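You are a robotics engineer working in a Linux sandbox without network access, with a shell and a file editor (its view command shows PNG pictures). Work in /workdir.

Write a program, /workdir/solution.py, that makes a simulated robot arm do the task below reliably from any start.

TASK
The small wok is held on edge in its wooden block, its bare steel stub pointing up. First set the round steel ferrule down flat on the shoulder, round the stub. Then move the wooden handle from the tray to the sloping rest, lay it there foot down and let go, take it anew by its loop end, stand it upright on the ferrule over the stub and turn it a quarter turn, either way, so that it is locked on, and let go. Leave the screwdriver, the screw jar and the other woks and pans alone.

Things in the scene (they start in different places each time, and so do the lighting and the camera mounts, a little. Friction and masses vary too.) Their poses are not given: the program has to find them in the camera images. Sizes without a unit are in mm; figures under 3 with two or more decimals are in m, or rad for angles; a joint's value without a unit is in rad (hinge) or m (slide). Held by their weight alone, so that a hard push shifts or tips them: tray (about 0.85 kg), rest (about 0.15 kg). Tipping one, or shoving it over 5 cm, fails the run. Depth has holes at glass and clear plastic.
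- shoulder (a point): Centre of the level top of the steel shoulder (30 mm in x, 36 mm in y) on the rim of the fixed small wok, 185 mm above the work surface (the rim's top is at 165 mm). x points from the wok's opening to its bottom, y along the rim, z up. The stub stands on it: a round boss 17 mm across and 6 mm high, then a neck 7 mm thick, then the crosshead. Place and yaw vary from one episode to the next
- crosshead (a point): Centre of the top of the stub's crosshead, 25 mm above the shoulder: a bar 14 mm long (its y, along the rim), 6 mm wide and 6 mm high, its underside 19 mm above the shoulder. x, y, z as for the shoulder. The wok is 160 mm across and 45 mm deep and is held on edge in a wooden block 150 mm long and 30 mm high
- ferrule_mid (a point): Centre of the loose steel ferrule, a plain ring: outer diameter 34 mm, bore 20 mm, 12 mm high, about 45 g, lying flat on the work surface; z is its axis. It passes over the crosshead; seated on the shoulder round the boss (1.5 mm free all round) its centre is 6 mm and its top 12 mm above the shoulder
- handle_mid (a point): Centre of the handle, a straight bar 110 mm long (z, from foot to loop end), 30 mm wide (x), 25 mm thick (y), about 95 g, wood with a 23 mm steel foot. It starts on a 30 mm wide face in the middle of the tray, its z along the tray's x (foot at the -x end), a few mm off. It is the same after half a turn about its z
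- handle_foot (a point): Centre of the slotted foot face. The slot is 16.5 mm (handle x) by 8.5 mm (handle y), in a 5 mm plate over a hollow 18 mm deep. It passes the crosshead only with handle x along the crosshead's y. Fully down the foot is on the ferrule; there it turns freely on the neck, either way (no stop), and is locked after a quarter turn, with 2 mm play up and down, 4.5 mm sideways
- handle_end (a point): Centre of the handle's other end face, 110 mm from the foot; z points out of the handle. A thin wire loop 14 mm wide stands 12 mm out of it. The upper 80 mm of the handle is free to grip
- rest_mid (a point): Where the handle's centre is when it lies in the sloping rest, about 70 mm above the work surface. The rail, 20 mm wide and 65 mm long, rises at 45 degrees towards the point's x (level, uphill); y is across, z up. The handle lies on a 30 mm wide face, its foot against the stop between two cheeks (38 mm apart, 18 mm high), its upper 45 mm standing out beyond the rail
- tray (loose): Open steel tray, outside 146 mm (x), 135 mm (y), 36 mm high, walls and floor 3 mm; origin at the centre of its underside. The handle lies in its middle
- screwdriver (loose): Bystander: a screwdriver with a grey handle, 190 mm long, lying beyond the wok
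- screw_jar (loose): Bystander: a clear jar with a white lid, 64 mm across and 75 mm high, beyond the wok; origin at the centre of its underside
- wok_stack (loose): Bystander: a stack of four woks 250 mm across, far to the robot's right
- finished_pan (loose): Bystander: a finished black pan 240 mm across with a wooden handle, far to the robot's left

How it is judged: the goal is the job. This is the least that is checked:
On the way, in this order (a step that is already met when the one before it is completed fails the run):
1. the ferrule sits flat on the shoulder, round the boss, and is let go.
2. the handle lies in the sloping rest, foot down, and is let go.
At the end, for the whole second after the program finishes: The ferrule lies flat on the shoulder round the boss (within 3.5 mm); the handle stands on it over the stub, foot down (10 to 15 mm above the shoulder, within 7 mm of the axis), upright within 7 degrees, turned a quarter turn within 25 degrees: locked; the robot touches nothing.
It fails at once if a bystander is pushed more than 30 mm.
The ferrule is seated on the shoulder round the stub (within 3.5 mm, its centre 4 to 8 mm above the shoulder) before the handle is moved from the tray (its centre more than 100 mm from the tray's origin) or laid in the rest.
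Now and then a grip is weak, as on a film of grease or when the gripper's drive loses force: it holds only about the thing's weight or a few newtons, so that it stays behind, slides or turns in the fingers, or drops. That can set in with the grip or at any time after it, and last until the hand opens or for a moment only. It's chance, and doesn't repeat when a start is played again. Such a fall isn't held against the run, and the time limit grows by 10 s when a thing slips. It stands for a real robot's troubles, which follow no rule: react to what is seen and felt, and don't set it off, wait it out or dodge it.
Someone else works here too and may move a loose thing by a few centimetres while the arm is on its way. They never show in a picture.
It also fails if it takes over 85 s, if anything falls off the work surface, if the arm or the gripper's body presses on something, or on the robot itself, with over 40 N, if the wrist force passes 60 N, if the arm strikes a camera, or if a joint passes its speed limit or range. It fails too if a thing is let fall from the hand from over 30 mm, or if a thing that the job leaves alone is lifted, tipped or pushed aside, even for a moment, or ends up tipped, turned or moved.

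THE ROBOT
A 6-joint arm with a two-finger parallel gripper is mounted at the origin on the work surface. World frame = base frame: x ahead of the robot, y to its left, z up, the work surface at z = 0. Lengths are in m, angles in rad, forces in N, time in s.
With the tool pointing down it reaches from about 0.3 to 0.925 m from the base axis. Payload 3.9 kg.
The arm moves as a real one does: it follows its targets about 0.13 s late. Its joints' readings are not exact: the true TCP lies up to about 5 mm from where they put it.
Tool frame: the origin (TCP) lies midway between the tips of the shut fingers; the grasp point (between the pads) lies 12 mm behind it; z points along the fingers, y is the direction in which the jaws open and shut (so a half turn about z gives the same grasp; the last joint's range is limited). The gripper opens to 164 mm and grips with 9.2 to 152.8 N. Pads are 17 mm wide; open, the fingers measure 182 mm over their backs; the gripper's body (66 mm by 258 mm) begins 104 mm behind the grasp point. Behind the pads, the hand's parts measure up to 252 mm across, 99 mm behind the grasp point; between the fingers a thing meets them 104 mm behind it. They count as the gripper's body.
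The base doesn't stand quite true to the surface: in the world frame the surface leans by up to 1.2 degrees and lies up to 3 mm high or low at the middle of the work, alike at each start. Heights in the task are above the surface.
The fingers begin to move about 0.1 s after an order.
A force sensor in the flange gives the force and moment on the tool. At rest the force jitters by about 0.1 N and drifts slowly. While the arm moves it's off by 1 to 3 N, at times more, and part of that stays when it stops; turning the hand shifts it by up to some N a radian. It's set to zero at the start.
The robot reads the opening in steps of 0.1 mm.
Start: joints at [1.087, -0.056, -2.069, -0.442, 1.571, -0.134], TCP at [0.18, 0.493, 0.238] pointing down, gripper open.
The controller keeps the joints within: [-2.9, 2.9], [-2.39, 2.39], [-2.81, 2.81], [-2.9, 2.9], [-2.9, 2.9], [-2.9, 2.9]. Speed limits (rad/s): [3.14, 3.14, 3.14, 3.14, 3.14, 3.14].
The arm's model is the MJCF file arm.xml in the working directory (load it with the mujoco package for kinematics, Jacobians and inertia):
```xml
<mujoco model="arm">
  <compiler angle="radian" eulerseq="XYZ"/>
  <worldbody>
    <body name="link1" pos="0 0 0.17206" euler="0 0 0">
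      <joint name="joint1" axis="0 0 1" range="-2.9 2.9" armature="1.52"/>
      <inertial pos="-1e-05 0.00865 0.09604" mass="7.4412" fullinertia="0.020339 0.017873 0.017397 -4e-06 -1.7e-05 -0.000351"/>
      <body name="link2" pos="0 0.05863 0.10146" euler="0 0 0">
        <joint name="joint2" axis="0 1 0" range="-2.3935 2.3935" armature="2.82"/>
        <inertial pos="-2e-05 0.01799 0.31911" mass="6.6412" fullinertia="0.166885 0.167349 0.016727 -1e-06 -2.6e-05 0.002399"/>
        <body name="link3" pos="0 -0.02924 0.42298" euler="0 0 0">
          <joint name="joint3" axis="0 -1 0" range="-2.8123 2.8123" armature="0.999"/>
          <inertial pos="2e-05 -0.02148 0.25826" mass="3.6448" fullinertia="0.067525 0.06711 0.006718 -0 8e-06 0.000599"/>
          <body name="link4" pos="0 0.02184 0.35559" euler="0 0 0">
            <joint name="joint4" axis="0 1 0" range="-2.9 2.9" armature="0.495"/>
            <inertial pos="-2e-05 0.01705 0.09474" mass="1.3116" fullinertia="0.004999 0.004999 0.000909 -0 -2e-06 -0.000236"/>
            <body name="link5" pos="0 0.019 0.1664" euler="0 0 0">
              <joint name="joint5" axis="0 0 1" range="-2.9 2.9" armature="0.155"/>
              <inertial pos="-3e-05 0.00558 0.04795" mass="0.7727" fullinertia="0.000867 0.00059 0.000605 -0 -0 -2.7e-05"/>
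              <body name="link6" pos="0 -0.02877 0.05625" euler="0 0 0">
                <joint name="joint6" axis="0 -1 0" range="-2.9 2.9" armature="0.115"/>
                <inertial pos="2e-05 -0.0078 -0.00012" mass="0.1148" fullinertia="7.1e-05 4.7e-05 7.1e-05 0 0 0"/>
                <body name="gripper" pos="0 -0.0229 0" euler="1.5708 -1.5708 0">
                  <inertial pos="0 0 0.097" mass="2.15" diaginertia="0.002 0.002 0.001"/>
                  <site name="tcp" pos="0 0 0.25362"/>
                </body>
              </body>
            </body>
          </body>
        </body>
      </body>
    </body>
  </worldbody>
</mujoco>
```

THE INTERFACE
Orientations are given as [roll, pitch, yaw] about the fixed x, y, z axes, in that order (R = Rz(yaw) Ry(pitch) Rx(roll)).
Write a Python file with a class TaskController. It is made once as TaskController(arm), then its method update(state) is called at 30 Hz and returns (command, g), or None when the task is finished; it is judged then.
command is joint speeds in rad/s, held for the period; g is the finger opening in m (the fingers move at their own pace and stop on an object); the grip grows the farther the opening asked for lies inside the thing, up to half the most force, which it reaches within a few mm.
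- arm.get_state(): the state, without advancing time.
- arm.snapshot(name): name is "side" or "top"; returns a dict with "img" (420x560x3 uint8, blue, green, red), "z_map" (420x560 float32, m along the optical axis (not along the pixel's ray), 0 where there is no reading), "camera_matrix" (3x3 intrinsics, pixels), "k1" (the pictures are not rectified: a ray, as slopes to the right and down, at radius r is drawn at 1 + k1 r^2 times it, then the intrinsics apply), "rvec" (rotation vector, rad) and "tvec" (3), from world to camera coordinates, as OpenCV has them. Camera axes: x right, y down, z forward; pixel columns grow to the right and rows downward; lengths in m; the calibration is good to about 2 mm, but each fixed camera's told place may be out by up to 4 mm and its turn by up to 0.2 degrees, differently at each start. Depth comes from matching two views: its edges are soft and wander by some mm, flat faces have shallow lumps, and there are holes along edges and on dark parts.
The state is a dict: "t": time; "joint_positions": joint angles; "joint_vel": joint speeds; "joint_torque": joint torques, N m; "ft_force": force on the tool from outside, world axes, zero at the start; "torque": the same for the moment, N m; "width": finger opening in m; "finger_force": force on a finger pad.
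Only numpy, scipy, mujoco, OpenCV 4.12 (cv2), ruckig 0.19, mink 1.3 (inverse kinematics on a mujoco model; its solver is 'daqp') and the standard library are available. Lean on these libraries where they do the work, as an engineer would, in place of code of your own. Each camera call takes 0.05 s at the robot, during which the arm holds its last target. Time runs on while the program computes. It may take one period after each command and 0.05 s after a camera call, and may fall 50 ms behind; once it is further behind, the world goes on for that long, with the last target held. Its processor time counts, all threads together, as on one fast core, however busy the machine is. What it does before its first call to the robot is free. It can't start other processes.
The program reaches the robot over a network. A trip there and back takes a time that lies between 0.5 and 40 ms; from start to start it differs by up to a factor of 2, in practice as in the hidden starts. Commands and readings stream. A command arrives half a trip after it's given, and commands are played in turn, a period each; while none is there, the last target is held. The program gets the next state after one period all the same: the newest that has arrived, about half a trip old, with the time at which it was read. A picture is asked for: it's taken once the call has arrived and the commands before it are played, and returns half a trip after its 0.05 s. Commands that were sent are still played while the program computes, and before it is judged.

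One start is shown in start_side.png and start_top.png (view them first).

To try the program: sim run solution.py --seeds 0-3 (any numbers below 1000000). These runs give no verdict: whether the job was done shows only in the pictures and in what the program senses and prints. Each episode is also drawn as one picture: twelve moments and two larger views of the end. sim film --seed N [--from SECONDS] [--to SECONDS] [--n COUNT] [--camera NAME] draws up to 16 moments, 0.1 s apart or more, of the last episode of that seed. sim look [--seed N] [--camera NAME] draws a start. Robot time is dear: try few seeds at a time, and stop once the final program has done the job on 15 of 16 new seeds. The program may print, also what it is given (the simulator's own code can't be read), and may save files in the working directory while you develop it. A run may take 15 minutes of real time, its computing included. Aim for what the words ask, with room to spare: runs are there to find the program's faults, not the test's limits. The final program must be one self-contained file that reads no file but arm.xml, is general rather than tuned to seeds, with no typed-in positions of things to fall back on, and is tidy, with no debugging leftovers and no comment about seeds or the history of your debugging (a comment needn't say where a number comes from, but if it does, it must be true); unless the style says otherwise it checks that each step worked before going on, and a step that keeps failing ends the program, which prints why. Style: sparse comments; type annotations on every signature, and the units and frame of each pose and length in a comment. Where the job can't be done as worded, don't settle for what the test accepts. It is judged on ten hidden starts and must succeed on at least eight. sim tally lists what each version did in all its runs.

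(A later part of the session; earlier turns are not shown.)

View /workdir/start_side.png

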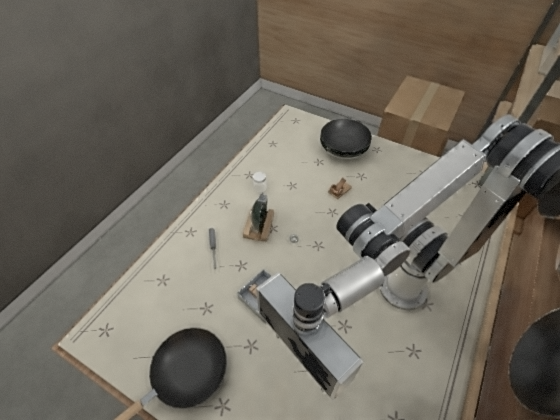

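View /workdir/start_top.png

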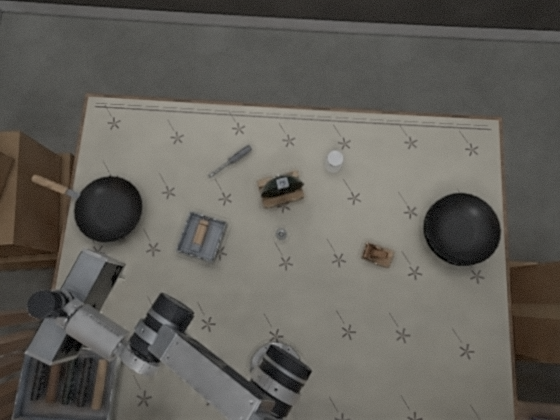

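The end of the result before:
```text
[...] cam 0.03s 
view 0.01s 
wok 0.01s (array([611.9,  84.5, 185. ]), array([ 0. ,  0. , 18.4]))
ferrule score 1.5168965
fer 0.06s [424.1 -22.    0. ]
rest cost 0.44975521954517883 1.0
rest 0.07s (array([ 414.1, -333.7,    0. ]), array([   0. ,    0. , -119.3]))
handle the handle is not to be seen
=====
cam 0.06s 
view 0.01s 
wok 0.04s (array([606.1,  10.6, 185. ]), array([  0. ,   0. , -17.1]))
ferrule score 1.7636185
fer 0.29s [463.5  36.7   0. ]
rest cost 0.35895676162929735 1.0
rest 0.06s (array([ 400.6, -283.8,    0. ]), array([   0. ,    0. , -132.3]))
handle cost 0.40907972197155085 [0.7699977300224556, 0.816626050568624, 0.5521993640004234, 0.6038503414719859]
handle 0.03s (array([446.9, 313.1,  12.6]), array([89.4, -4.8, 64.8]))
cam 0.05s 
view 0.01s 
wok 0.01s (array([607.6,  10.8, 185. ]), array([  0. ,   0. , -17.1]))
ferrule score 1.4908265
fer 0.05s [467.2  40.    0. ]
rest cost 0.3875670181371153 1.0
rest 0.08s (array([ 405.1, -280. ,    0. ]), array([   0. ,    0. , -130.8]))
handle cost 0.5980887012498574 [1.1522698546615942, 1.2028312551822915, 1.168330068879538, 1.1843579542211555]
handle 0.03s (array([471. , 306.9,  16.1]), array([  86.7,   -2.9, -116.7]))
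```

```bash
cd /workdir; cat > p2.py <<'E'


def tool_frame(pose: Array) -> Array:
    """4x4 pose of a tool pose (x, y, z in m, yaw, tilt in rad); its jaw axis is level.

    At tilt 0 the tool points down; a positive tilt leans the wrist over towards yaw.
    """
    result = frame(pose[:3])
    result[:3, :3] = Rotation.from_euler("xyz", (np.pi, pose[4], pose[3])).as_matrix()
    return result


class Robot:
    """Moves the TCP along smooth straight paths; poses are as for tool_frame."""

    FAST = np.array([0.6, 0.6, 0.5, 2.0, 1.3])  # m/s and rad/s
    ACCELERATION = np.array([1.8, 1.8, 1.8, 6.0, 4.0])  # m/s^2 and rad/s^2
    JOINT_SPEED = 2.8  # rad/s

    def __init__(self) -> None:
        model = mujoco.MjModel.from_xml_path("arm.xml")
        self.commanded, self.measured = mink.Configuration(model), mink.Configuration(model)
        self.task = mink.FrameTask("tcp", "site", position_cost=1.0, orientation_cost=0.3)
        self.limits = [mink.ConfigurationLimit(model, min_distance_from_limits=0.03)]
        self.planner, self.path, self.sample = ruckig.Ruckig(5, DT), ruckig.InputParameter(5), ruckig.OutputParameter(5)
        self.path.max_acceleration, self.path.max_jerk = self.ACCELERATION, 12 * self.ACCELERATION
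        self.path.synchronization = ruckig.Synchronization.Phase
        self.table = np.eye(4)  # m, base frame
        self.state: dict = {}
        self.opening = 0.08  # m

    def start(self, table: Array) -> None:
        self.table = table
        self.commanded.update(self.state["joint_positions"])
        self.path.current_position = self.pose_of(self.commanded)

    def pose_of(self, configuration: mink.Configuration) -> Array:
        tool = np.linalg.inv(self.table) @ configuration.get_transform_frame_to_world("tcp", "site").as_matrix()
        _, tilt, yaw = Rotation.from_matrix(tool[:3, :3]).as_euler("xyz")
        return np.r_[tool[:3, 3], yaw, tilt]

    @property
    def target(self) -> Array:
        return np.array(self.path.current_position)

    @property
    def position(self) -> Array:
        """m, of the TCP as the joints read."""
        self.measured.update(self.state["joint_positions"])
        return self.pose_of(self.measured)[:3]

    @property
    def force(self) -> Array:
        return self.state["ft_force"] @ self.table[:3, :3]

    def follow(self, pose: Array) -> Array:
        """Joint speeds that take the TCP to the pose in one period."""
        self.task.set_target(mink.SE3.from_matrix(self.table @ tool_frame(pose)))
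        speeds = mink.solve_ik(self.commanded, [self.task], DT, "daqp", damping=1e-8, limits=self.limits)
        speeds /= max(1.0, np.abs(speeds).max() / self.JOINT_SPEED)
        self.commanded.integrate_inplace(speeds, DT)
        return speeds

    def step_to(self, pose: Array) -> Array:
        """As follow, for small steps that bypass the planner."""
        self.path.current_position = pose
        self.path.current_velocity = self.path.current_acceleration = np.zeros(5)
        return self.follow(pose)

    def move(self, goal: Array, speed: float = 0.6, blend: float = 0.0,
             until: Callable[[], bool] | None = None) -> Steps:
        """Go to goal at up to speed (m/s), or to within blend (m) of it. True if until cut it short."""
        self.path.target_position = goal
        self.path.max_velocity = np.minimum(self.FAST, [speed] * 3 + [np.inf] * 2)
        while True:
            if until and until():
                return True
            result = self.planner.update(self.path, self.sample)
            self.sample.pass_to_input(self.path)
            yield self.follow(self.target)
            if result == ruckig.Result.Finished or np.abs((self.target - goal) * (1, 1, 1, 0.1, 0.1)).max() < blend:
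                return False

    def wait(self, seconds: float) -> Steps:
        """Hold still; returns the mean force of the last tenth of a second."""
        forces = []
        for _ in range(round(seconds / DT)):
            yield self.step_to(self.target)
            forces.append(self.force)
        return np.mean(forces[-3:], axis=0)
E
cat > e1.py <<'E'

import pickle,time
class TaskController:
    def __init__(s,arm):
        s.arm=arm;s.r=Robot();s.g=s.run();s.log=[];s.tag='';s.sn=[]
    def snap(s,n,k=2):
        x=[s.arm.snapshot(n) for _ in range(k)];s.sn.append((n,s.tag,s.r.target,x));return x
    def update(s,st):
        s.r.state=st
        try:v=next(s.g)
        except StopIteration:
            f=f'data/e{time.time_ns()%10**8}.pkl';print(f);pickle.dump((s.log,s.sn),open(f,'wb'));return None
        s.log.append((s.tag,st,s.r.target,s.r.position,s.r.opening));return v,s.r.opening
    def run(s):
        r=s.r;sh=s.snap('top',3);c=Camera(sh);v=View(c,sh);w=find_wok(v);fe=find_ferrule(v,np.array([.5,0,0]),.2)
        r.start(table_frame(c.plane));print(r.target,w[:3,3],fe)
        yaw=heading(w[:3,0]);p=w[:3,3]
        if abs(r.target[3]-heading(r.target)-np.pi)<1.5 or abs(r.target[3]-heading(r.target)+np.pi)<1.5: yaw+=np.pi
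        yaw+=2*np.pi*round((r.target[3]-1.2-yaw)/(2*np.pi));print(yaw)
        s.tag='go';r.opening=.055
        yield from r.move(np.r_[p+.05*UP,yaw,0]);yield from r.wait(.5)
        s.snap('side');s.snap('top')
        s.tag='down'
        yield from r.move(np.r_[p-.010*UP,yaw,0],.1);f0=yield from r.wait(.5)
        s.tag='close'
        while np.linalg.norm(r.force-f0)<8 and r.opening>.03:
            r.opening-=.01*DT;yield from r.wait(DT)
        s.tag='hold';yield from r.wait(.6)
        s.tag='admit'
        j=level(yaw+np.pi/2)
        for i in range(50):
            r.opening=max(r.opening-.01*DT,.035)
            yield r.step_to(r.target+np.r_[j*np.clip((r.force-f0)@j*.0005,-.01,.01)*DT,0,0])
        s.tag='open';r.opening=.08;yield from r.wait(.7)
        s.tag='up'
        yield from r.move(np.r_[p+.05*UP,yaw,0])
        yield from r.move(np.r_[fe+.23*UP,yaw,0],blend=.02)
        yield from r.move(np.r_[fe+.06*UP,yaw,0]);yield from r.wait(.4);s.snap('side')
        yield from r.move(np.r_[fe+.012*UP,yaw,0]);f0=yield from r.wait(.5)
        s.tag='table'
        yield from r.move(np.r_[fe-.012*UP,yaw,0],.006,until=lambda:(r.force-f0)[2]>4)
        s.tag='thold';yield from r.wait(.6)
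        s.tag='tup';yield from r.move(r.target+[0,0,.003,0,0],.003);yield from r.wait(.3)
        s.tag='grip';r.opening=.02;yield from r.wait(1.2)
        s.tag='lift';yield from r.move(r.target+[0,0,.02,0,0],.1);yield from r.wait(.6);s.snap('side')
        yield from r.move(r.target-[0,0,.02,0,0],.1);yield from r.wait(.3)
        s.tag='rel';r.opening=.06;yield from r.wait(.6)
E
cat p1.py p2.py e1.py > run.py; sim run run.py --seeds 4
```

```text
seed 4: ran (19.64 s, 0.28 s of it while the program computed)
  peaks (forces smoothed over 0.04 s; joint_speed as a share of its limit): {'wrist_N': 32.08, 'joint_speed': 0.56}
  printed:
    ferrule score 1.8041949
    [1.77216456e-01 4.93649392e-01 2.42088552e-01 1.22099152e+00
     9.96764192e-04] [0.63360565 0.02975724 0.185     ] [0.45645339 0.08296012 0.        ]
    -0.30094877757404337
    data/e41628142.pkl
seed 4 drawn, picture: /workdir/pics/film_5_4.png
1 run
```

```bash
cd /workdir; cat > dump.py <<'E'
import pickle,sys,numpy as np
np.set_printoptions(precision=2,suppress=True,linewidth=220,floatmode='fixed')
log,sn=pickle.load(open(sys.argv[1],'rb'))[:2]
a,b,k=float(sys.argv[2]),float(sys.argv[3]),int(sys.argv[4])
for tag,st,tg,p,o in log[::k]:
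    if a<=st['t']<=b: print('%.2f'%st['t'],tag,tg[:3]*1e3,(p-tg[:3])*1e3,'F',st['ft_force'],'M',st['torque'],'o %.1f w %.1f ff %.1f'%(o*1e3,st['width']*1e3,st['finger_force']))
E
python dump.py data/e41628142.pkl 0 20 2 | cut -c1-150 | awk 'NR%2==0 || $2!="go"' > d.txt; head -135 d.txt
```

```bash
cd /workdir; tail -n +136 d.txt
```

```text
0.39 go [180.74 490.07 242.03] [-3.48  3.62  0.06] F [-0.86  0.08 -0.07] M [ 0.02  0.05 -0.00] o 55.0 w 164.0 ff 0.0
0.53 go [210.26 460.07 241.58] [-28.15  29.46   0.96] F [-2.37  3.24 -0.06] M [0.35 0.30 0.04] o 55.0 w 154.9 ff 0.0
0.66 go [271.12 398.20 240.63] [-62.06  64.88   1.62] F [-4.37  3.73  0.53] M [0.43 0.41 0.02] o 55.0 w 135.7 ff 0.0
0.79 go [349.39 318.65 239.41] [-83.40  89.52   2.31] F [-2.57  3.75  1.34] M [0.28 0.25 0.00] o 55.0 w 115.9 ff 0.0
0.93 go [428.09 238.65 238.19] [-87.47  95.75   2.40] F [ 0.17  4.41 -2.24] M [ 0.10  0.01 -0.02] o 55.0 w 96.0 ff 0.0
1.06 go [506.80 158.65 236.97] [-89.13  96.82   1.83] F [-0.22  5.06  1.01] M [ 0.10  0.00 -0.03] o 55.0 w 76.2 ff 0.0
1.19 go [578.57  85.70 235.85] [-82.70  90.50   2.26] F [-0.60  5.16 -0.59] M [ 0.08 -0.10 -0.04] o 55.0 w 58.1 ff 0.0
1.32 go [621.42  42.14 235.19] [-55.00  60.71   2.12] F [ 4.50  2.65 -0.07] M [-0.20 -0.40 -0.08] o 55.0 w 55.2 ff 0.0
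1.46 go [633.56  29.80 235.00] [-21.70  23.32   0.88] F [ 5.86  2.32 -1.17] M [-0.28 -0.45 -0.07] o 55.0 w 55.0 ff 0.0
1.59 go [633.61  29.76 235.00] [-4.37  3.79  0.03] F [ 2.62  4.06 -0.34] M [-0.04 -0.22 -0.08] o 55.0 w 55.0 ff 0.0
1.73 go [633.61  29.76 235.00] [-0.81  0.74  0.47] F [ 1.44  5.73 -0.13] M [ 0.15 -0.07 -0.07] o 55.0 w 55.0 ff 0.0
1.86 go [633.61  29.76 235.00] [-0.04  0.56  0.78] F [ 1.24  6.46 -0.06] M [ 0.18 -0.04 -0.07] o 55.0 w 55.0 ff 0.0
1.99 go [633.61  29.76 235.00] [0.21 0.40 0.77] F [ 1.15  6.44 -0.06] M [ 0.17 -0.05 -0.06] o 55.0 w 55.0 ff 0.0
2.27 down [633.61  29.76 233.93] [0.38 0.05 1.72] F [ 0.74  6.37 -0.10] M [ 0.18 -0.03 -0.07] o 55.0 w 55.0 ff 0.0
2.34 down [633.61  29.76 228.47] [0.38 0.00 7.05] F [0.67 6.31 0.48] M [ 0.17 -0.01 -0.07] o 55.0 w 55.0 ff 0.0
2.41 down [633.61  29.76 221.80] [ 1.03 -0.06 12.80] F [1.11 6.29 1.74] M [ 0.17 -0.05 -0.07] o 55.0 w 55.0 ff 0.0
2.48 down [633.61  29.76 215.14] [ 1.34 -0.09 15.59] F [1.38 6.12 1.64] M [ 0.18 -0.06 -0.07] o 55.0 w 55.0 ff 0.0
2.54 down [633.61  29.76 208.47] [ 1.01 -0.08 16.08] F [0.73 6.18 0.61] M [ 0.17 -0.04 -0.07] o 55.0 w 55.0 ff 0.0
2.61 down [633.61  29.76 201.80] [ 0.73 -0.10 15.99] F [1.07 6.08 0.73] M [ 0.17 -0.03 -0.06] o 55.0 w 55.0 ff 0.0
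2.67 down [633.61  29.76 195.14] [ 0.59 -0.10 15.87] F [1.43 6.19 0.68] M [ 0.18 -0.05 -0.06] o 55.0 w 55.0 ff 0.0
2.74 down [633.61  29.76 188.47] [ 0.56 -0.11 15.84] F [1.00 6.67 0.39] M [ 0.19 -0.05 -0.07] o 55.0 w 55.0 ff 0.0
2.81 down [633.61  29.76 181.80] [ 0.54 -0.14 15.83] F [1.25 6.16 0.46] M [ 0.16 -0.05 -0.06] o 55.0 w 55.0 ff 0.0
2.88 down [633.61  29.76 176.20] [ 0.54 -0.11 14.76] F [ 1.05  6.31 -0.08] M [ 0.19 -0.04 -0.06] o 55.0 w 55.0 ff 0.0
2.94 down [633.61  29.76 175.00] [ 0.48 -0.13  9.45] F [ 1.51  7.43 -0.41] M [ 0.17 -0.06 -0.06] o 55.0 w 55.0 ff 0.0
3.01 down [633.61  29.76 175.00] [ 0.22 -0.13  4.29] F [ 1.09  6.50 -1.34] M [ 0.16 -0.04 -0.06] o 55.0 w 55.0 ff 0.0
3.08 down [633.61  29.76 175.00] [ 0.17 -0.12  1.78] F [ 1.34  6.35 -0.67] M [ 0.17 -0.04 -0.05] o 55.0 w 55.0 ff 0.0
3.14 down [633.61  29.76 175.00] [ 0.41 -0.13  1.08] F [1.18 6.34 0.23] M [ 0.18 -0.05 -0.06] o 55.0 w 55.0 ff 0.0
3.21 down [633.61  29.76 175.00] [ 0.59 -0.16  0.98] F [1.42 6.32 0.39] M [ 0.18 -0.04 -0.07] o 55.0 w 55.0 ff 0.0
3.27 down [633.61  29.76 175.00] [ 0.64 -0.16  0.94] F [1.18 6.33 0.33] M [ 0.17 -0.04 -0.07] o 55.0 w 55.0 ff 0.0
3.34 down [633.61  29.76 175.00] [ 0.63 -0.16  0.91] F [1.41 6.24 0.61] M [ 0.17 -0.05 -0.07] o 55.0 w 55.0 ff 0.0
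3.41 down [633.61  29.76 175.00] [ 0.61 -0.15  0.85] F [1.42 6.39 0.42] M [ 0.18 -0.04 -0.06] o 55.0 w 55.0 ff 0.0
3.48 down [633.61  29.76 175.00] [ 0.58 -0.15  0.81] F [1.36 6.19 0.30] M [ 0.18 -0.05 -0.06] o 55.0 w 55.0 ff 0.0
3.54 close [633.61  29.76 175.00] [ 0.55 -0.16  0.75] F [1.38 6.44 0.28] M [ 0.18 -0.04 -0.07] o 54.3 w 55.0 ff 0.0
3.61 close [633.61  29.76 175.00] [ 0.55 -0.15  0.73] F [1.41 6.41 0.38] M [ 0.18 -0.06 -0.06] o 53.7 w 55.0 ff 0.0
3.67 close [633.61  29.76 175.00] [ 0.53 -0.16  0.69] F [1.54 6.36 0.34] M [ 0.18 -0.06 -0.07] o 53.0 w 54.6 ff 0.0
3.74 close [633.61  29.76 175.00] [ 0.52 -0.15  0.68] F [1.46 6.43 0.32] M [ 0.18 -0.05 -0.06] o 52.3 w 54.0 ff 0.0
3.81 close [633.61  29.76 175.00] [ 0.52 -0.15  0.67] F [1.44 6.15 0.35] M [ 0.17 -0.06 -0.07] o 51.7 w 53.3 ff 0.0
3.88 close [633.61  29.76 175.00] [ 0.51 -0.15  0.65] F [1.31 6.53 0.40] M [ 0.18 -0.04 -0.06] o 51.0 w 52.6 ff 0.0
3.94 close [633.61  29.76 175.00] [ 0.51 -0.15  0.65] F [1.53 6.26 0.34] M [ 0.17 -0.05 -0.06] o 50.3 w 52.0 ff 0.0
4.01 close [633.61  29.76 175.00] [ 0.51 -0.15  0.64] F [1.31 6.31 0.38] M [ 0.18 -0.05 -0.06] o 49.7 w 51.3 ff 0.0
4.08 close [633.61  29.76 175.00] [ 0.50 -0.16  0.64] F [1.43 6.29 0.38] M [ 0.18 -0.06 -0.07] o 49.0 w 50.7 ff 0.0
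4.14 close [633.61  29.76 175.00] [ 0.51 -0.15  0.64] F [1.47 6.33 0.43] M [ 0.18 -0.04 -0.07] o 48.3 w 50.0 ff 0.0
4.21 close [633.61  29.76 175.00] [ 0.51 -0.15  0.65] F [1.45 6.37 0.29] M [ 0.17 -0.05 -0.07] o 47.7 w 49.4 ff 0.0
4.28 close [633.61  29.76 175.00] [ 0.50 -0.16  0.64] F [1.50 6.39 0.41] M [ 0.18 -0.05 -0.07] o 47.0 w 48.6 ff 0.0
4.34 close [633.61  29.76 175.00] [ 0.51 -0.15  0.64] F [1.52 6.38 0.33] M [ 0.18 -0.04 -0.06] o 46.3 w 48.0 ff 0.0
4.41 close [633.61  29.76 175.00] [ 0.50 -0.14  0.64] F [1.44 6.29 0.44] M [ 0.17 -0.05 -0.07] o 45.7 w 47.3 ff 0.0
4.47 close [633.61  29.76 175.00] [ 0.50 -0.16  0.63] F [1.39 6.32 0.46] M [ 0.17 -0.04 -0.06] o 45.0 w 46.7 ff 0.0
4.54 close [633.61  29.76 175.00] [ 0.50 -0.15  0.64] F [1.33 6.34 0.37] M [ 0.18 -0.05 -0.07] o 44.3 w 46.0 ff 0.0
4.61 close [633.61  29.76 175.00] [ 0.51 -0.15  0.64] F [1.51 6.18 0.42] M [ 0.17 -0.05 -0.07] o 43.7 w 45.3 ff 0.0
4.67 close [633.61  29.76 175.00] [ 0.50 -0.15  0.64] F [1.31 6.34 0.42] M [ 0.18 -0.05 -0.07] o 43.0 w 44.7 ff 0.0
4.74 close [633.61  29.76 175.00] [ 0.50 -0.15  0.64] F [1.50 6.42 0.37] M [ 0.19 -0.05 -0.07] o 42.3 w 44.0 ff 0.0
4.81 close [633.61  29.76 175.00] [ 0.50 -0.15  0.64] F [1.41 6.26 0.28] M [ 0.18 -0.05 -0.06] o 41.7 w 43.4 ff 0.0
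4.88 close [633.61  29.76 175.00] [ 0.50 -0.15  0.63] F [1.56 6.21 0.42] M [ 0.17 -0.04 -0.06] o 41.0 w 42.6 ff 0.0
4.94 close [633.61  29.76 175.00] [ 0.51 -0.14  0.64] F [1.54 6.29 0.52] M [ 0.18 -0.05 -0.06] o 40.3 w 42.0 ff 0.0
5.01 close [633.61  29.76 175.00] [ 0.51 -0.15  0.64] F [1.34 6.59 0.37] M [ 0.18 -0.05 -0.07] o 39.7 w 41.3 ff 0.0
5.08 close [633.61  29.76 175.00] [ 0.50 -0.14  0.63] F [1.49 6.48 0.30] M [ 0.25 -0.09 -0.07] o 39.0 w 40.7 ff 0.2
5.14 close [633.61  29.76 175.00] [0.55 0.17 0.65] F [ 2.82  7.85 -0.42] M [ 0.49 -0.43 -0.08] o 38.3 w 40.0 ff 0.8
5.21 close [633.61  29.76 175.00] [0.61 0.49 0.66] F [ 4.23  8.62 -0.99] M [ 0.71 -0.77 -0.10] o 37.7 w 39.3 ff 1.4
5.28 close [633.61  29.76 175.00] [0.67 0.81 0.67] F [ 5.21  9.30 -1.43] M [ 0.96 -1.07 -0.11] o 37.0 w 38.7 ff 2.0
5.34 close [633.61  29.76 175.00] [0.73 1.13 0.68] F [ 6.35 10.09 -2.18] M [ 1.19 -1.39 -0.13] o 36.3 w 38.0 ff 2.7
5.41 hold [633.61  29.76 175.00] [0.79 1.44 0.69] F [ 7.60 11.30 -2.80] M [ 1.43 -1.68 -0.14] o 36.0 w 37.4 ff 3.3
5.47 hold [633.61  29.76 175.00] [0.86 1.76 0.71] F [ 9.00 12.08 -3.62] M [ 1.65 -1.99 -0.16] o 36.0 w 36.7 ff 3.9
5.54 hold [633.61  29.76 175.00] [0.90 2.01 0.71] F [ 9.78 12.58 -3.87] M [ 1.80 -2.27 -0.18] o 36.0 w 36.3 ff 4.3
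5.61 hold [633.61  29.76 175.00] [0.92 2.05 0.71] F [10.04 12.71 -3.93] M [ 1.78 -2.33 -0.19] o 36.0 w 36.2 ff 4.3
5.67 hold [633.61  29.76 175.00] [0.92 2.07 0.70] F [10.03 12.46 -3.87] M [ 1.78 -2.34 -0.19] o 36.0 w 36.1 ff 4.3
5.74 hold [633.61  29.76 175.00] [0.92 2.08 0.70] F [10.07 12.51 -3.99] M [ 1.77 -2.34 -0.18] o 36.0 w 36.1 ff 4.3
5.81 hold [633.61  29.76 175.00] [0.92 2.09 0.70] F [10.16 12.59 -3.98] M [ 1.77 -2.34 -0.19] o 36.0 w 36.1 ff 4.3
5.88 hold [633.61  29.76 175.00] [0.92 2.07 0.71] F [ 9.95 12.58 -4.05] M [ 1.77 -2.33 -0.18] o 36.0 w 36.1 ff 4.3
5.94 hold [633.61  29.76 175.00] [0.93 2.08 0.71] F [10.05 12.77 -3.88] M [ 1.78 -2.34 -0.19] o 36.0 w 36.1 ff 4.3
6.01 admit [633.65  29.89 175.00] [0.89 1.94 0.71] F [10.06 12.54 -4.12] M [ 1.77 -2.34 -0.18] o 35.7 w 36.1 ff 4.3
6.08 admit [633.73  30.16 175.00] [0.80 1.67 0.71] F [10.04 12.18 -3.93] M [ 1.69 -2.33 -0.18] o 35.0 w 36.1 ff 4.2
6.14 admit [633.80  30.37 175.00] [0.74 1.51 0.70] F [ 9.27 10.34 -2.62] M [ 1.17 -2.11 -0.14] o 35.0 w 36.0 ff 10.8
6.21 admit [633.85  30.56 175.00] [0.68 1.30 0.69] F [ 8.53 10.03 -1.19] M [ 1.03 -1.91 -0.11] o 35.0 w 35.9 ff 34.9
6.28 admit [633.90  30.72 175.00] [0.64 1.15 0.69] F [7.84 9.22 0.13] M [ 0.92 -1.78 -0.08] o 35.0 w 35.9 ff 35.7
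6.34 admit [633.94  30.85 175.00] [0.59 1.02 0.69] F [7.45 8.43 0.94] M [ 0.83 -1.69 -0.07] o 35.0 w 35.9 ff 35.7
6.41 admit [633.98  30.96 175.00] [0.57 0.90 0.70] F [7.19 7.88 1.67] M [ 0.74 -1.60 -0.04] o 35.0 w 35.9 ff 35.7
6.47 admit [634.00  31.04 175.00] [0.54 0.81 0.70] F [6.30 7.33 1.94] M [ 0.67 -1.49 -0.03] o 35.0 w 35.9 ff 35.7
6.54 admit [634.03  31.11 175.00] [0.52 0.75 0.70] F [4.72 7.31 2.98] M [ 0.71 -1.00 -0.01] o 35.0 w 35.9 ff 35.7
6.61 admit [634.04  31.17 175.00] [0.51 0.69 0.69] F [1.78 7.81 4.31] M [ 0.91 -0.27 -0.00] o 35.0 w 35.9 ff 35.7
6.67 admit [634.06  31.22 175.00] [0.50 0.64 0.69] F [1.68 7.93 4.44] M [ 1.05 -0.24  0.01] o 35.0 w 35.9 ff 35.7
6.74 admit [634.08  31.28 175.00] [0.47 0.56 0.69] F [1.16 8.33 4.92] M [ 1.18 -0.14  0.01] o 35.0 w 35.9 ff 35.7
6.81 admit [634.10  31.34 175.00] [0.46 0.50 0.69] F [0.43 8.50 5.35] M [1.30 0.02 0.01] o 35.0 w 35.9 ff 35.7
6.88 admit [634.12  31.40 175.00] [0.44 0.44 0.68] F [-0.04  8.44  5.78] M [1.35 0.20 0.01] o 35.0 w 35.9 ff 35.7
6.94 admit [634.13  31.44 175.00] [0.43 0.39 0.69] F [-0.71  8.20  6.35] M [1.31 0.33 0.02] o 35.0 w 35.9 ff 35.7
7.01 admit [634.14  31.47 175.00] [0.42 0.37 0.69] F [-0.89  7.98  6.42] M [1.28 0.40 0.02] o 35.0 w 35.9 ff 35.7
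7.08 admit [634.14  31.49 175.00] [0.41 0.34 0.68] F [-1.20  7.69  6.73] M [1.25 0.46 0.03] o 35.0 w 35.9 ff 35.7
7.14 admit [634.15  31.51 175.00] [0.41 0.32 0.69] F [-1.33  7.72  6.68] M [1.24 0.51 0.04] o 35.0 w 35.9 ff 35.7
7.21 admit [634.15  31.52 175.00] [0.40 0.31 0.68] F [-1.54  7.45  6.83] M [1.23 0.54 0.04] o 35.0 w 35.9 ff 35.7
7.28 admit [634.16  31.53 175.00] [0.40 0.30 0.68] F [-1.73  7.46  6.94] M [1.22 0.56 0.04] o 35.0 w 35.9 ff 35.7
7.34 admit [634.16  31.54 175.00] [0.40 0.29 0.68] F [-1.67  7.62  7.11] M [1.22 0.58 0.04] o 35.0 w 35.9 ff 35.7
7.41 admit [634.16  31.55 175.00] [0.40 0.28 0.69] F [-1.71  7.41  6.93] M [1.21 0.59 0.05] o 35.0 w 35.9 ff 35.7
7.47 admit [634.16  31.56 175.00] [0.39 0.29 0.67] F [-1.74  7.50  7.05] M [1.21 0.61 0.06] o 35.0 w 35.9 ff 35.7
7.54 admit [634.17  31.56 175.00] [0.39 0.28 0.68] F [-1.77  7.28  7.05] M [1.20 0.62 0.05] o 35.0 w 35.9 ff 35.7
7.61 admit [634.17  31.57 175.00] [0.39 0.26 0.68] F [-1.91  7.46  7.10] M [1.19 0.63 0.04] o 35.0 w 35.9 ff 35.7
7.67 open [634.17  31.57 175.00] [0.38 0.27 0.67] F [-1.85  7.35  7.08] M [1.20 0.63 0.06] o 80.0 w 35.9 ff 35.7
7.74 open [634.17  31.57 175.00] [0.39 0.27 0.68] F [-1.89  7.24  7.00] M [1.19 0.65 0.06] o 80.0 w 35.9 ff 35.7
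7.81 open [634.17  31.57 175.00] [ 0.26 -0.04  0.49] F [ 1.41  5.85 -0.24] M [ 0.16 -0.02 -0.06] o 80.0 w 37.5 ff 0.0
7.88 open [634.17  31.57 175.00] [ 0.05 -0.55  0.12] F [1.59 6.23 0.02] M [ 0.18 -0.05 -0.07] o 80.0 w 45.0 ff 0.0
7.94 open [634.17  31.57 175.00] [ 0.03 -0.55  0.04] F [1.49 6.39 0.24] M [ 0.19 -0.05 -0.06] o 80.0 w 54.4 ff 0.0
8.01 open [634.17  31.57 175.00] [ 0.03 -0.55  0.02] F [1.46 6.37 0.27] M [ 0.17 -0.06 -0.07] o 80.0 w 64.2 ff 0.0
8.07 open [634.17  31.57 175.00] [ 0.02 -0.56  0.01] F [1.47 6.36 0.15] M [ 0.18 -0.06 -0.07] o 80.0 w 74.0 ff 0.0
8.14 open [634.17  31.57 175.00] [ 0.02 -0.55  0.00] F [1.72 6.38 0.33] M [ 0.17 -0.06 -0.07] o 80.0 w 78.5 ff 0.0
8.21 open [634.17  31.57 175.00] [ 0.02 -0.55 -0.01] F [1.56 6.42 0.10] M [ 0.18 -0.06 -0.07] o 80.0 w 79.7 ff 0.0
8.28 open [634.17  31.57 175.00] [ 0.11 -0.56  0.08] F [1.67 6.50 0.21] M [ 0.19 -0.06 -0.06] o 80.0 w 79.9 ff 0.0
8.34 open [634.17  31.57 175.00] [ 0.17 -0.56  0.15] F [1.35 6.33 0.07] M [ 0.18 -0.06 -0.07] o 80.0 w 80.0 ff 0.0
8.41 up [634.16  31.54 176.07] [ 0.22 -0.54 -0.88] F [1.34 6.45 0.24] M [ 0.18 -0.05 -0.06] o 80.0 w 80.0 ff 0.0
8.47 up [634.09  31.33 183.08] [ 0.29 -0.31 -7.84] F [1.41 6.51 0.08] M [ 0.18 -0.04 -0.07] o 80.0 w 80.0 ff 0.0
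8.54 up [633.96  30.89 197.50] [ -0.05   0.15 -21.14] F [ 0.91  6.38 -2.77] M [ 0.18 -0.06 -0.06] o 80.0 w 80.0 ff 0.0
8.61 up [633.80  30.37 214.70] [ -0.32   0.71 -32.22] F [ 0.96  5.72 -3.60] M [ 0.18 -0.03 -0.06] o 80.0 w 80.0 ff 0.0
8.68 up [633.67  29.96 228.30] [ -0.06   1.04 -33.95] F [ 1.56  6.09 -1.89] M [ 0.20 -0.04 -0.06] o 80.0 w 80.0 ff 0.0
8.74 up [633.61  29.78 234.30] [  0.53   0.90 -25.15] F [1.22 6.40 0.10] M [ 0.17 -0.06 -0.07] o 80.0 w 80.0 ff 0.0
8.81 up [633.61  29.76 235.00] [  1.08   0.61 -12.76] F [1.65 6.13 2.63] M [ 0.17 -0.06 -0.06] o 80.0 w 80.0 ff 0.0
8.88 up [632.54  30.08 234.97] [ 2.31  0.06 -4.74] F [1.58 6.25 2.56] M [ 0.19 -0.07 -0.07] o 80.0 w 80.0 ff 0.0
8.94 up [625.52  32.18 234.77] [ 8.73 -2.16 -1.39] F [2.35 6.13 0.62] M [ 0.14 -0.14 -0.07] o 80.0 w 80.0 ff 0.0
9.01 up [610.52  36.69 234.35] [21.75 -6.42  0.44] F [4.20 5.68 0.64] M [ 0.14 -0.38 -0.06] o 80.0 w 80.0 ff 0.0
9.07 up [587.52  43.60 233.70] [ 37.70 -11.94   1.26] F [4.72 4.79 0.79] M [ 0.04 -0.41 -0.06] o 80.0 w 80.0 ff 0.0
9.14 up [557.24  52.69 232.84] [ 54.47 -17.30   1.78] F [5.86 3.92 1.29] M [ 0.03 -0.47 -0.06] o 80.0 w 80.0 ff 0.0
9.21 up [524.59  62.50 231.92] [ 66.58 -20.90   2.39] F [4.99 5.45 1.03] M [ 0.06 -0.41 -0.07] o 80.0 w 80.0 ff 0.0
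9.28 up [495.89  71.12 231.11] [ 68.57 -21.25   2.89] F [4.21 4.85 0.30] M [ 0.12 -0.21 -0.07] o 80.0 w 80.0 ff 0.0
9.34 up [474.94  77.41 230.52] [ 60.19 -18.42   3.09] F [0.78 6.48 0.93] M [ 0.20  0.07 -0.06] o 80.0 w 80.0 ff 0.0
9.41 up [461.98  80.45 229.09] [ 46.15 -13.03   4.15] F [-0.94  7.96  0.31] M [ 0.28  0.24 -0.05] o 80.0 w 80.0 ff 0.0
9.47 up [456.89  80.80 221.87] [29.60 -6.90 10.73] F [-1.26  8.39  1.77] M [ 0.34  0.35 -0.06] o 80.0 w 80.0 ff 0.0
9.54 up [456.45  81.06 206.68] [15.04 -3.43 23.27] F [-2.40  6.97  3.22] M [ 0.28  0.38 -0.06] o 80.0 w 80.0 ff 0.0
9.61 up [456.45  81.32 183.49] [ 7.20 -1.92 39.42] F [-0.50  6.14  3.24] M [ 0.23  0.21 -0.06] o 80.0 w 80.0 ff 0.0
9.68 up [456.45  81.58 153.34] [ 4.30 -1.35 56.55] F [0.24 6.06 5.17] M [ 0.18  0.11 -0.06] o 80.0 w 80.0 ff 0.0
9.74 up [456.45  81.84 121.56] [ 3.66 -1.13 67.67] F [0.89 5.57 4.92] M [ 0.18  0.02 -0.06] o 80.0 w 80.0 ff 0.0
9.81 up [456.45  82.10  94.41] [ 3.62 -1.08 67.72] F [1.78 5.51 1.79] M [ 0.18 -0.03 -0.06] o 80.0 w 80.0 ff 0.0
9.88 up [456.45  82.36  75.13] [ 3.32 -1.10 57.60] F [ 0.52  5.42 -0.52] M [ 0.18 -0.06 -0.06] o 80.0 w 80.0 ff 0.0
9.94 up [456.45  82.61  63.84] [ 2.55 -1.17 42.18] F [ 2.00  5.75 -2.49] M [ 0.17 -0.06 -0.06] o 80.0 w 80.0 ff 0.0
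10.01 up [456.45  82.87  60.16] [ 1.61 -1.25 25.13] F [ 0.99  5.81 -2.97] M [ 0.17 -0.05 -0.06] o 80.0 w 80.0 ff 0.0
10.07 up [456.45  82.96  60.00] [ 0.83 -1.14 11.83] F [ 0.45  5.88 -3.34] M [ 0.18 -0.04 -0.07] o 80.0 w 80.0 ff 0.0
10.14 up [456.45  82.96  60.00] [ 0.50 -0.93  5.03] F [ 1.15  6.50 -1.64] M [ 0.17 -0.02 -0.07] o 80.0 w 80.0 ff 0.0
10.21 up [456.45  82.96  60.00] [ 0.70 -0.76  2.44] F [ 1.58  6.74 -0.43] M [ 0.18 -0.06 -0.07] o 80.0 w 80.0 ff 0.0
10.28 up [456.45  82.96  60.00] [ 1.01 -0.58  1.67] F [0.94 6.35 0.06] M [ 0.18 -0.04 -0.07] o 80.0 w 80.0 ff 0.0
10.34 up [456.45  82.96  60.00] [ 1.12 -0.45  1.39] F [1.07 5.97 0.22] M [ 0.17 -0.02 -0.06] o 80.0 w 80.0 ff 0.0
```

```text
10.41 up [456.45  82.96  60.00] [ 1.09 -0.28  1.22] F [0.72 6.17 0.17] M [ 0.18 -0.03 -0.05] o 80.0 w 80.0 ff 0.0
10.47 up [456.45  82.96  60.00] [ 1.00 -0.18  1.07] F [0.87 6.11 0.45] M [ 0.17 -0.03 -0.07] o 80.0 w 80.0 ff 0.0
10.65 up [456.45  82.96  58.93] [ 0.78 -0.05  1.81] F [0.91 6.11 0.31] M [ 0.17 -0.04 -0.06] o 80.0 w 80.0 ff 0.0
10.72 up [456.45  82.96  51.92] [ 0.80 -0.01  8.58] F [0.92 5.92 1.00] M [ 0.17 -0.02 -0.07] o 80.0 w 80.0 ff 0.0
10.78 up [456.45  82.96  38.32] [ 1.08  0.04 20.25] F [1.02 5.83 2.19] M [ 0.16 -0.03 -0.07] o 80.0 w 80.0 ff 0.0
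10.85 up [456.45  82.96  23.75] [ 1.51  0.09 28.57] F [1.27 6.65 2.61] M [ 0.18 -0.04 -0.06] o 80.0 w 80.0 ff 0.0
10.92 up [456.45  82.96  14.38] [ 1.61  0.08 27.09] F [1.39 6.42 0.42] M [ 0.17 -0.06 -0.06] o 80.0 w 80.0 ff 0.0
10.98 up [456.45  82.96  12.03] [ 1.18  0.03 17.20] F [ 1.92  6.75 -1.32] M [ 0.16 -0.06 -0.06] o 80.0 w 80.0 ff 0.0
11.05 up [456.45  82.96  12.00] [ 0.46 -0.02  7.91] F [ 0.84  6.97 -1.80] M [ 0.17 -0.04 -0.07] o 80.0 w 80.0 ff 0.0
11.12 up [456.45  82.96  12.00] [ 0.13 -0.05  3.09] F [ 0.62  6.23 -0.95] M [ 0.17 -0.02 -0.06] o 80.0 w 80.0 ff 0.0
11.18 up [456.45  82.96  12.00] [ 0.32 -0.05  1.35] F [ 1.27  6.02 -0.38] M [ 0.17 -0.04 -0.06] o 80.0 w 80.0 ff 0.0
11.25 up [456.45  82.96  12.00] [ 0.63 -0.04  0.90] F [1.20 6.37 0.06] M [ 0.17 -0.04 -0.07] o 80.0 w 80.0 ff 0.0
11.32 up [456.45  82.96  12.00] [ 0.80 -0.03  0.80] F [1.06 6.37 0.20] M [ 0.17 -0.03 -0.06] o 80.0 w 80.0 ff 0.0
11.38 up [456.45  82.96  12.00] [0.84 0.01 0.77] F [0.90 6.51 0.48] M [ 0.17 -0.04 -0.07] o 80.0 w 80.0 ff 0.0
11.45 up [456.45  82.96  12.00] [0.83 0.03 0.73] F [1.10 6.54 0.41] M [ 0.18 -0.03 -0.07] o 80.0 w 80.0 ff 0.0
11.52 up [456.45  82.96  12.00] [0.81 0.03 0.68] F [1.16 6.50 0.28] M [ 0.18 -0.04 -0.06] o 80.0 w 80.0 ff 0.0
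11.58 table [456.45  82.96  11.70] [0.76 0.02 0.92] F [0.94 6.37 0.36] M [ 0.17 -0.03 -0.07] o 80.0 w 80.0 ff 0.0
11.65 table [456.45  82.96  11.30] [0.74 0.04 1.21] F [1.19 6.25 0.28] M [ 0.19 -0.03 -0.07] o 80.0 w 80.0 ff 0.0
11.72 table [456.45  82.96  10.90] [0.73 0.06 1.35] F [1.36 6.48 0.22] M [ 0.18 -0.04 -0.07] o 80.0 w 80.0 ff 0.0
11.78 table [456.45  82.96  10.50] [0.69 0.06 1.38] F [1.31 6.24 0.26] M [ 0.18 -0.04 -0.06] o 80.0 w 80.0 ff 0.0
11.85 table [456.45  82.96  10.10] [0.66 0.05 1.37] F [1.27 6.21 0.55] M [ 0.17 -0.06 -0.07] o 80.0 w 80.0 ff 0.0
11.92 table [456.45  82.96   9.70] [0.64 0.05 1.36] F [1.23 6.24 0.51] M [ 0.18 -0.05 -0.06] o 80.0 w 80.0 ff 0.0
11.98 table [456.45  82.96   9.30] [0.64 0.05 1.36] F [1.33 6.31 0.43] M [ 0.18 -0.04 -0.06] o 80.0 w 80.0 ff 0.0
12.05 table [456.45  82.96   8.90] [0.64 0.04 1.34] F [1.30 6.13 0.39] M [ 0.18 -0.04 -0.07] o 80.0 w 80.0 ff 0.0
12.12 table [456.45  82.96   8.50] [0.64 0.04 1.35] F [1.47 6.30 0.23] M [ 0.17 -0.05 -0.07] o 80.0 w 80.0 ff 0.0
12.18 table [456.45  82.96   8.10] [0.63 0.05 1.34] F [1.50 6.36 0.38] M [ 0.18 -0.06 -0.06] o 80.0 w 80.0 ff 0.0
12.25 table [456.45  82.96   7.70] [0.64 0.03 1.35] F [ 1.59  6.73 -0.02] M [ 0.19 -0.04 -0.07] o 80.0 w 80.0 ff 0.0
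12.32 table [456.45  82.96   7.30] [0.64 0.04 1.35] F [1.18 6.52 0.41] M [ 0.17 -0.05 -0.07] o 80.0 w 80.0 ff 0.0
12.38 table [456.45  82.96   6.90] [0.64 0.04 1.35] F [1.46 6.22 0.80] M [ 0.18 -0.04 -0.07] o 80.0 w 80.0 ff 0.0
12.45 table [456.45  82.96   6.50] [0.64 0.03 1.34] F [1.26 6.35 0.20] M [ 0.17 -0.04 -0.06] o 80.0 w 80.0 ff 0.0
12.52 table [456.45  82.96   6.10] [0.63 0.04 1.34] F [1.38 6.38 0.20] M [ 0.18 -0.05 -0.06] o 80.0 w 80.0 ff 0.0
12.58 table [456.45  82.96   5.70] [0.64 0.03 1.35] F [1.40 6.33 0.17] M [ 0.18 -0.05 -0.06] o 80.0 w 80.0 ff 0.0
12.65 table [456.45  82.96   5.30] [0.64 0.04 1.34] F [1.52 6.58 0.42] M [ 0.19 -0.05 -0.06] o 80.0 w 80.0 ff 0.0
12.72 table [456.45  82.96   4.90] [0.63 0.03 1.34] F [1.03 6.43 0.48] M [ 0.17 -0.04 -0.06] o 80.0 w 80.0 ff 0.0
12.78 thold [456.45  82.96   4.90] [0.77 0.01 1.21] F [-8.74  6.89 19.80] M [-0.45  3.05 -0.48] o 80.0 w 80.0 ff 9.6
12.85 thold [456.45  82.96   4.90] [0.83 0.01 1.18] F [-12.59   7.30  26.62] M [-0.59  4.16 -0.65] o 80.0 w 80.0 ff 13.0
12.92 thold [456.45  82.96   4.90] [0.84 0.02 1.16] F [-13.71   7.33  28.27] M [-0.65  4.47 -0.69] o 80.0 w 80.0 ff 13.9
12.98 thold [456.45  82.96   4.90] [0.85 0.01 1.17] F [-13.72   7.54  28.77] M [-0.65  4.53 -0.70] o 80.0 w 80.0 ff 14.0
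13.05 thold [456.45  82.96   4.90] [0.83 0.01 1.15] F [-13.95   7.43  28.83] M [-0.67  4.55 -0.71] o 80.0 w 80.0 ff 14.1
13.12 thold [456.45  82.96   4.90] [0.84 0.01 1.16] F [-13.85   7.32  28.82] M [-0.67  4.55 -0.70] o 80.0 w 80.0 ff 14.1
13.18 thold [456.45  82.96   4.90] [0.84 0.02 1.16] F [-13.72   7.29  28.66] M [-0.67  4.57 -0.70] o 80.0 w 80.0 ff 14.1
13.25 thold [456.45  82.96   4.90] [0.83 0.02 1.15] F [-13.84   7.48  28.73] M [-0.69  4.55 -0.70] o 80.0 w 80.0 ff 14.1
13.32 thold [456.45  82.96   4.90] [0.83 0.02 1.16] F [-13.84   7.56  28.90] M [-0.67  4.55 -0.70] o 80.0 w 80.0 ff 14.1
13.38 tup [456.45  82.96   5.06] [0.84 0.01 0.99] F [-14.07   7.56  28.66] M [-0.68  4.55 -0.70] o 80.0 w 80.0 ff 14.1
13.45 tup [456.45  82.96   5.26] [0.84 0.02 0.79] F [-13.78   7.34  28.73] M [-0.69  4.55 -0.70] o 80.0 w 80.0 ff 14.1
13.52 tup [456.45  82.96   5.46] [0.84 0.01 0.59] F [-13.83   7.35  28.64] M [-0.68  4.56 -0.69] o 80.0 w 80.0 ff 14.1
13.58 tup [456.45  82.96   5.66] [0.84 0.02 0.41] F [-12.97   7.55  27.03] M [-0.63  4.30 -0.67] o 80.0 w 80.0 ff 13.2
13.65 tup [456.45  82.96   5.86] [0.78 0.01 0.25] F [-7.11  6.92 19.63] M [-0.45  2.57 -0.41] o 80.0 w 80.0 ff 9.6
13.72 tup [456.45  82.96   6.06] [0.72 0.01 0.10] F [-0.68  6.36 11.12] M [-0.27  0.64 -0.14] o 80.0 w 80.0 ff 5.4
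13.78 tup [456.45  82.96   6.26] [ 0.63  0.02 -0.06] F [4.30 6.13 4.08] M [-0.05 -0.86  0.07] o 80.0 w 80.0 ff 1.9
13.85 tup [456.45  82.96   6.46] [ 0.45  0.02 -0.26] F [3.96 6.28 3.01] M [ 0.05 -0.72  0.04] o 80.0 w 80.0 ff 1.4
13.92 tup [456.45  82.96   6.66] [ 0.17  0.02 -0.46] F [3.07 6.34 2.16] M [ 0.12 -0.49  0.00] o 80.0 w 80.0 ff 0.9
13.98 tup [456.45  82.96   6.86] [-0.16  0.03 -0.66] F [1.85 6.25 1.05] M [ 0.12 -0.19 -0.04] o 80.0 w 80.0 ff 0.3
14.05 tup [456.45  82.96   7.06] [-0.40  0.10 -0.79] F [1.16 6.25 0.17] M [ 0.18 -0.01 -0.06] o 80.0 w 80.0 ff 0.0
14.12 tup [456.45  82.96   7.26] [-0.23  0.11 -0.66] F [1.44 6.33 0.15] M [ 0.17 -0.06 -0.06] o 80.0 w 80.0 ff 0.0
14.18 tup [456.45  82.96   7.46] [ 0.02  0.13 -0.47] F [1.26 6.24 0.24] M [ 0.18 -0.05 -0.06] o 80.0 w 80.0 ff 0.0
14.25 tup [456.45  82.96   7.66] [ 0.22  0.13 -0.32] F [ 1.49  6.30 -0.07] M [ 0.17 -0.06 -0.07] o 80.0 w 80.0 ff 0.0
14.32 tup [456.45  82.96   7.86] [ 0.33  0.13 -0.24] F [ 1.35  6.46 -0.18] M [ 0.18 -0.05 -0.06] o 80.0 w 80.0 ff 0.0
14.38 tup [456.45  82.96   7.90] [0.43 0.13 0.00] F [1.18 6.42 0.17] M [ 0.17 -0.05 -0.07] o 80.0 w 80.0 ff 0.0
14.45 tup [456.45  82.96   7.90] [0.49 0.14 0.21] F [1.30 6.18 0.06] M [ 0.17 -0.05 -0.06] o 80.0 w 80.0 ff 0.0
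14.52 tup [456.45  82.96   7.90] [0.53 0.14 0.32] F [1.28 6.37 0.21] M [ 0.19 -0.06 -0.07] o 80.0 w 80.0 ff 0.0
14.58 tup [456.45  82.96   7.90] [0.56 0.15 0.38] F [1.48 6.50 0.11] M [ 0.18 -0.06 -0.05] o 80.0 w 80.0 ff 0.0
14.65 tup [456.45  82.96   7.90] [0.57 0.14 0.40] F [1.22 6.39 0.09] M [ 0.18 -0.05 -0.07] o 80.0 w 80.0 ff 0.0
14.72 grip [456.45  82.96   7.90] [0.59 0.14 0.41] F [ 1.39  6.36 -0.02] M [ 0.18 -0.04 -0.06] o 20.0 w 80.0 ff 0.0
14.78 grip [456.45  82.96   7.90] [0.59 0.14 0.41] F [ 1.35  6.33 -0.01] M [ 0.17 -0.05 -0.06] o 20.0 w 80.0 ff 0.0
14.85 grip [456.45  82.96   7.90] [0.60 0.13 0.42] F [1.26 6.10 0.18] M [ 0.18 -0.06 -0.07] o 20.0 w 75.0 ff 0.0
14.92 grip [456.45  82.96   7.90] [0.60 0.14 0.41] F [1.39 6.29 0.08] M [ 0.17 -0.04 -0.07] o 20.0 w 66.3 ff 0.0
14.98 grip [456.45  82.96   7.90] [0.61 0.14 0.42] F [1.50 6.27 0.03] M [ 0.17 -0.05 -0.07] o 20.0 w 56.6 ff 0.0
15.05 grip [456.45  82.96   7.90] [0.60 0.15 0.42] F [ 1.45  6.12 -0.11] M [ 0.17 -0.05 -0.07] o 20.0 w 46.8 ff 0.0
15.12 grip [456.45  82.96   7.90] [0.61 0.15 0.42] F [1.29 6.59 0.07] M [ 0.17 -0.06 -0.07] o 20.0 w 36.8 ff 0.0
15.18 grip [456.45  82.96   7.90] [0.61 0.16 0.42] F [ 1.13  6.32 -0.07] M [ 0.18 -0.04 -0.06] o 20.0 w 32.0 ff 76.4
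15.25 grip [456.45  82.96   7.90] [0.61 0.15 0.42] F [ 1.30  6.42 -0.16] M [ 0.17 -0.05 -0.06] o 20.0 w 32.0 ff 76.4
15.32 grip [456.45  82.96   7.90] [0.62 0.12 0.43] F [ 1.54  6.37 -0.12] M [ 0.19 -0.04 -0.06] o 20.0 w 32.0 ff 76.4
15.38 grip [456.45  82.96   7.90] [0.64 0.08 0.43] F [1.43 6.40 0.08] M [ 0.19 -0.04 -0.06] o 20.0 w 32.0 ff 76.4
15.45 grip [456.45  82.96   7.90] [0.63 0.06 0.43] F [1.29 6.45 0.15] M [ 0.19 -0.04 -0.07] o 20.0 w 32.0 ff 76.4
15.52 grip [456.45  82.96   7.90] [0.64 0.05 0.43] F [ 1.18  6.37 -0.14] M [ 0.19 -0.04 -0.07] o 20.0 w 32.0 ff 76.4
15.58 grip [456.45  82.96   7.90] [0.63 0.04 0.43] F [ 1.31  6.42 -0.07] M [ 0.19 -0.04 -0.06] o 20.0 w 32.0 ff 76.4
15.65 grip [456.45  82.96   7.90] [0.63 0.04 0.43] F [ 1.34  6.43 -0.06] M [ 0.19 -0.04 -0.07] o 20.0 w 32.0 ff 76.4
15.72 grip [456.45  82.96   7.90] [0.64 0.03 0.42] F [1.28 6.33 0.06] M [ 0.19 -0.04 -0.06] o 20.0 w 32.0 ff 76.4
15.78 grip [456.45  82.96   7.90] [0.63 0.03 0.42] F [1.27 6.40 0.06] M [ 0.20 -0.05 -0.07] o 20.0 w 32.0 ff 76.4
15.85 grip [456.45  82.96   7.90] [0.63 0.04 0.42] F [1.38 6.40 0.07] M [ 0.18 -0.04 -0.07] o 20.0 w 32.0 ff 76.4
15.92 lift [456.45  82.96   8.97] [ 0.64  0.03 -0.64] F [ 1.37  6.40 -0.11] M [ 0.18 -0.05 -0.06] o 20.0 w 32.0 ff 76.4
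15.98 lift [456.45  82.96  14.43] [ 0.51  0.03 -5.98] F [ 1.09  6.22 -1.37] M [ 0.17 -0.04 -0.07] o 20.0 w 32.0 ff 76.4
16.05 lift [456.45  82.96  21.10] [  0.27   0.01 -11.03] F [ 0.54  6.02 -2.26] M [ 0.18 -0.03 -0.06] o 20.0 w 32.0 ff 76.4
16.12 lift [456.45  82.96  26.70] [  0.25  -0.00 -12.50] F [ 1.48  6.38 -1.70] M [ 0.17 -0.04 -0.06] o 20.0 w 32.0 ff 76.4
16.18 lift [456.45  82.96  27.90] [ 0.51  0.02 -8.12] F [ 0.45  6.52 -0.35] M [ 0.17 -0.04 -0.07] o 20.0 w 32.0 ff 76.4
16.25 lift [456.45  82.96  27.90] [ 0.88  0.04 -3.33] F [0.52 5.94 0.56] M [ 0.16 -0.05 -0.06] o 20.0 w 32.0 ff 76.4
16.32 lift [456.45  82.96  27.90] [ 1.01  0.06 -0.82] F [1.32 5.79 0.14] M [ 0.16 -0.05 -0.07] o 20.0 w 32.0 ff 76.4
16.38 lift [456.45  82.96  27.90] [0.85 0.05 0.06] F [ 1.12  6.03 -0.36] M [ 0.17 -0.04 -0.06] o 20.0 w 32.0 ff 76.4
16.45 lift [456.45  82.96  27.90] [0.66 0.05 0.27] F [ 1.12  6.19 -0.35] M [ 0.16 -0.04 -0.06] o 20.0 w 32.0 ff 76.4
16.52 lift [456.45  82.96  27.90] [0.56 0.05 0.30] F [ 1.07  6.06 -0.45] M [ 0.16 -0.04 -0.06] o 20.0 w 32.0 ff 76.4
16.58 lift [456.45  82.96  27.90] [0.51 0.05 0.29] F [ 1.34  6.09 -0.55] M [ 0.17 -0.05 -0.05] o 20.0 w 32.0 ff 76.4
16.65 lift [456.45  82.96  27.90] [0.51 0.04 0.30] F [ 1.34  6.29 -0.50] M [ 0.17 -0.04 -0.06] o 20.0 w 32.0 ff 76.4
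16.72 lift [456.45  82.96  27.90] [0.53 0.05 0.32] F [ 1.24  6.41 -0.47] M [ 0.17 -0.05 -0.07] o 20.0 w 32.0 ff 76.4
16.78 lift [456.45  82.96  27.90] [0.55 0.04 0.35] F [ 1.33  6.18 -0.36] M [ 0.17 -0.06 -0.06] o 20.0 w 32.0 ff 76.4
16.85 lift [456.45  82.96  27.77] [0.58 0.04 0.52] F [ 1.28  6.07 -0.40] M [ 0.17 -0.05 -0.05] o 20.0 w 32.0 ff 76.4
17.02 lift [456.45  82.96  24.54] [0.59 0.04 3.77] F [ 0.97  6.21 -0.47] M [ 0.18 -0.04 -0.06] o 20.0 w 32.0 ff 76.4
17.09 lift [456.45  82.96  18.04] [0.87 0.06 9.89] F [0.75 6.39 0.55] M [ 0.17  0.02 -0.05] o 20.0 w 32.0 ff 76.4
17.16 lift [456.45  82.96  11.50] [ 2.05  0.07 14.13] F [1.43 6.31 1.59] M [ 0.18 -0.10 -0.07] o 20.0 w 32.0 ff 76.4
17.23 lift [456.45  82.96   8.07] [ 2.20  0.06 12.58] F [1.55 5.83 0.18] M [ 0.16 -0.06 -0.06] o 20.0 w 32.0 ff 76.4
17.29 lift [456.45  82.96   7.90] [1.86 0.03 7.21] F [ 0.88  6.16 -0.84] M [ 0.18 -0.04 -0.07] o 20.0 w 32.0 ff 76.4
17.36 lift [456.45  82.96   7.90] [ 1.44 -0.00  3.48] F [ 1.26  6.53 -1.06] M [ 0.17 -0.03 -0.06] o 20.0 w 32.0 ff 76.4
17.43 lift [456.45  82.96   7.90] [ 1.18 -0.00  1.74] F [ 1.26  6.12 -0.88] M [ 0.17 -0.03 -0.06] o 20.0 w 32.0 ff 76.4
17.49 lift [456.45  82.96   7.90] [ 1.12 -0.01  1.11] F [ 1.72  6.36 -0.48] M [ 0.18 -0.05 -0.06] o 20.0 w 32.0 ff 76.4
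17.56 lift [456.45  82.96   7.90] [ 1.07 -0.01  0.88] F [ 1.66  6.40 -0.11] M [ 0.17 -0.06 -0.06] o 20.0 w 32.0 ff 76.4
17.62 rel [456.45  82.96   7.90] [ 1.02 -0.01  0.78] F [ 1.47  6.26 -0.24] M [ 0.17 -0.05 -0.07] o 60.0 w 32.0 ff 76.4
17.69 rel [456.45  82.96   7.90] [ 0.92 -0.02  0.70] F [ 1.67  6.36 -0.24] M [ 0.18 -0.05 -0.07] o 60.0 w 32.0 ff 76.4
17.76 rel [456.45  82.96   7.90] [ 0.86 -0.02  0.63] F [ 1.63  6.45 -0.07] M [ 0.19 -0.04 -0.07] o 60.0 w 33.8 ff 0.6
17.82 rel [456.45  82.96   7.90] [ 0.86 -0.01  0.62] F [1.59 6.47 0.47] M [ 0.17 -0.05 -0.07] o 60.0 w 41.2 ff 0.0
17.89 rel [456.45  82.96   7.90] [ 0.82 -0.03  0.58] F [1.58 6.53 0.23] M [ 0.17 -0.05 -0.07] o 60.0 w 50.6 ff 0.0
17.96 rel [456.45  82.96   7.90] [ 0.78 -0.02  0.55] F [1.65 6.45 0.19] M [ 0.18 -0.04 -0.07] o 60.0 w 57.6 ff 0.0
18.02 rel [456.45  82.96   7.90] [ 0.73 -0.02  0.51] F [1.51 6.21 0.32] M [ 0.18 -0.06 -0.07] o 60.0 w 59.4 ff 0.0
18.09 rel [456.45  82.96   7.90] [ 0.70 -0.02  0.47] F [1.59 6.35 0.24] M [ 0.17 -0.06 -0.06] o 60.0 w 59.8 ff 0.0
18.16 rel [456.45  82.96   7.90] [ 0.69 -0.02  0.47] F [1.55 6.42 0.05] M [ 0.18 -0.06 -0.06] o 60.0 w 60.0 ff 0.0
```

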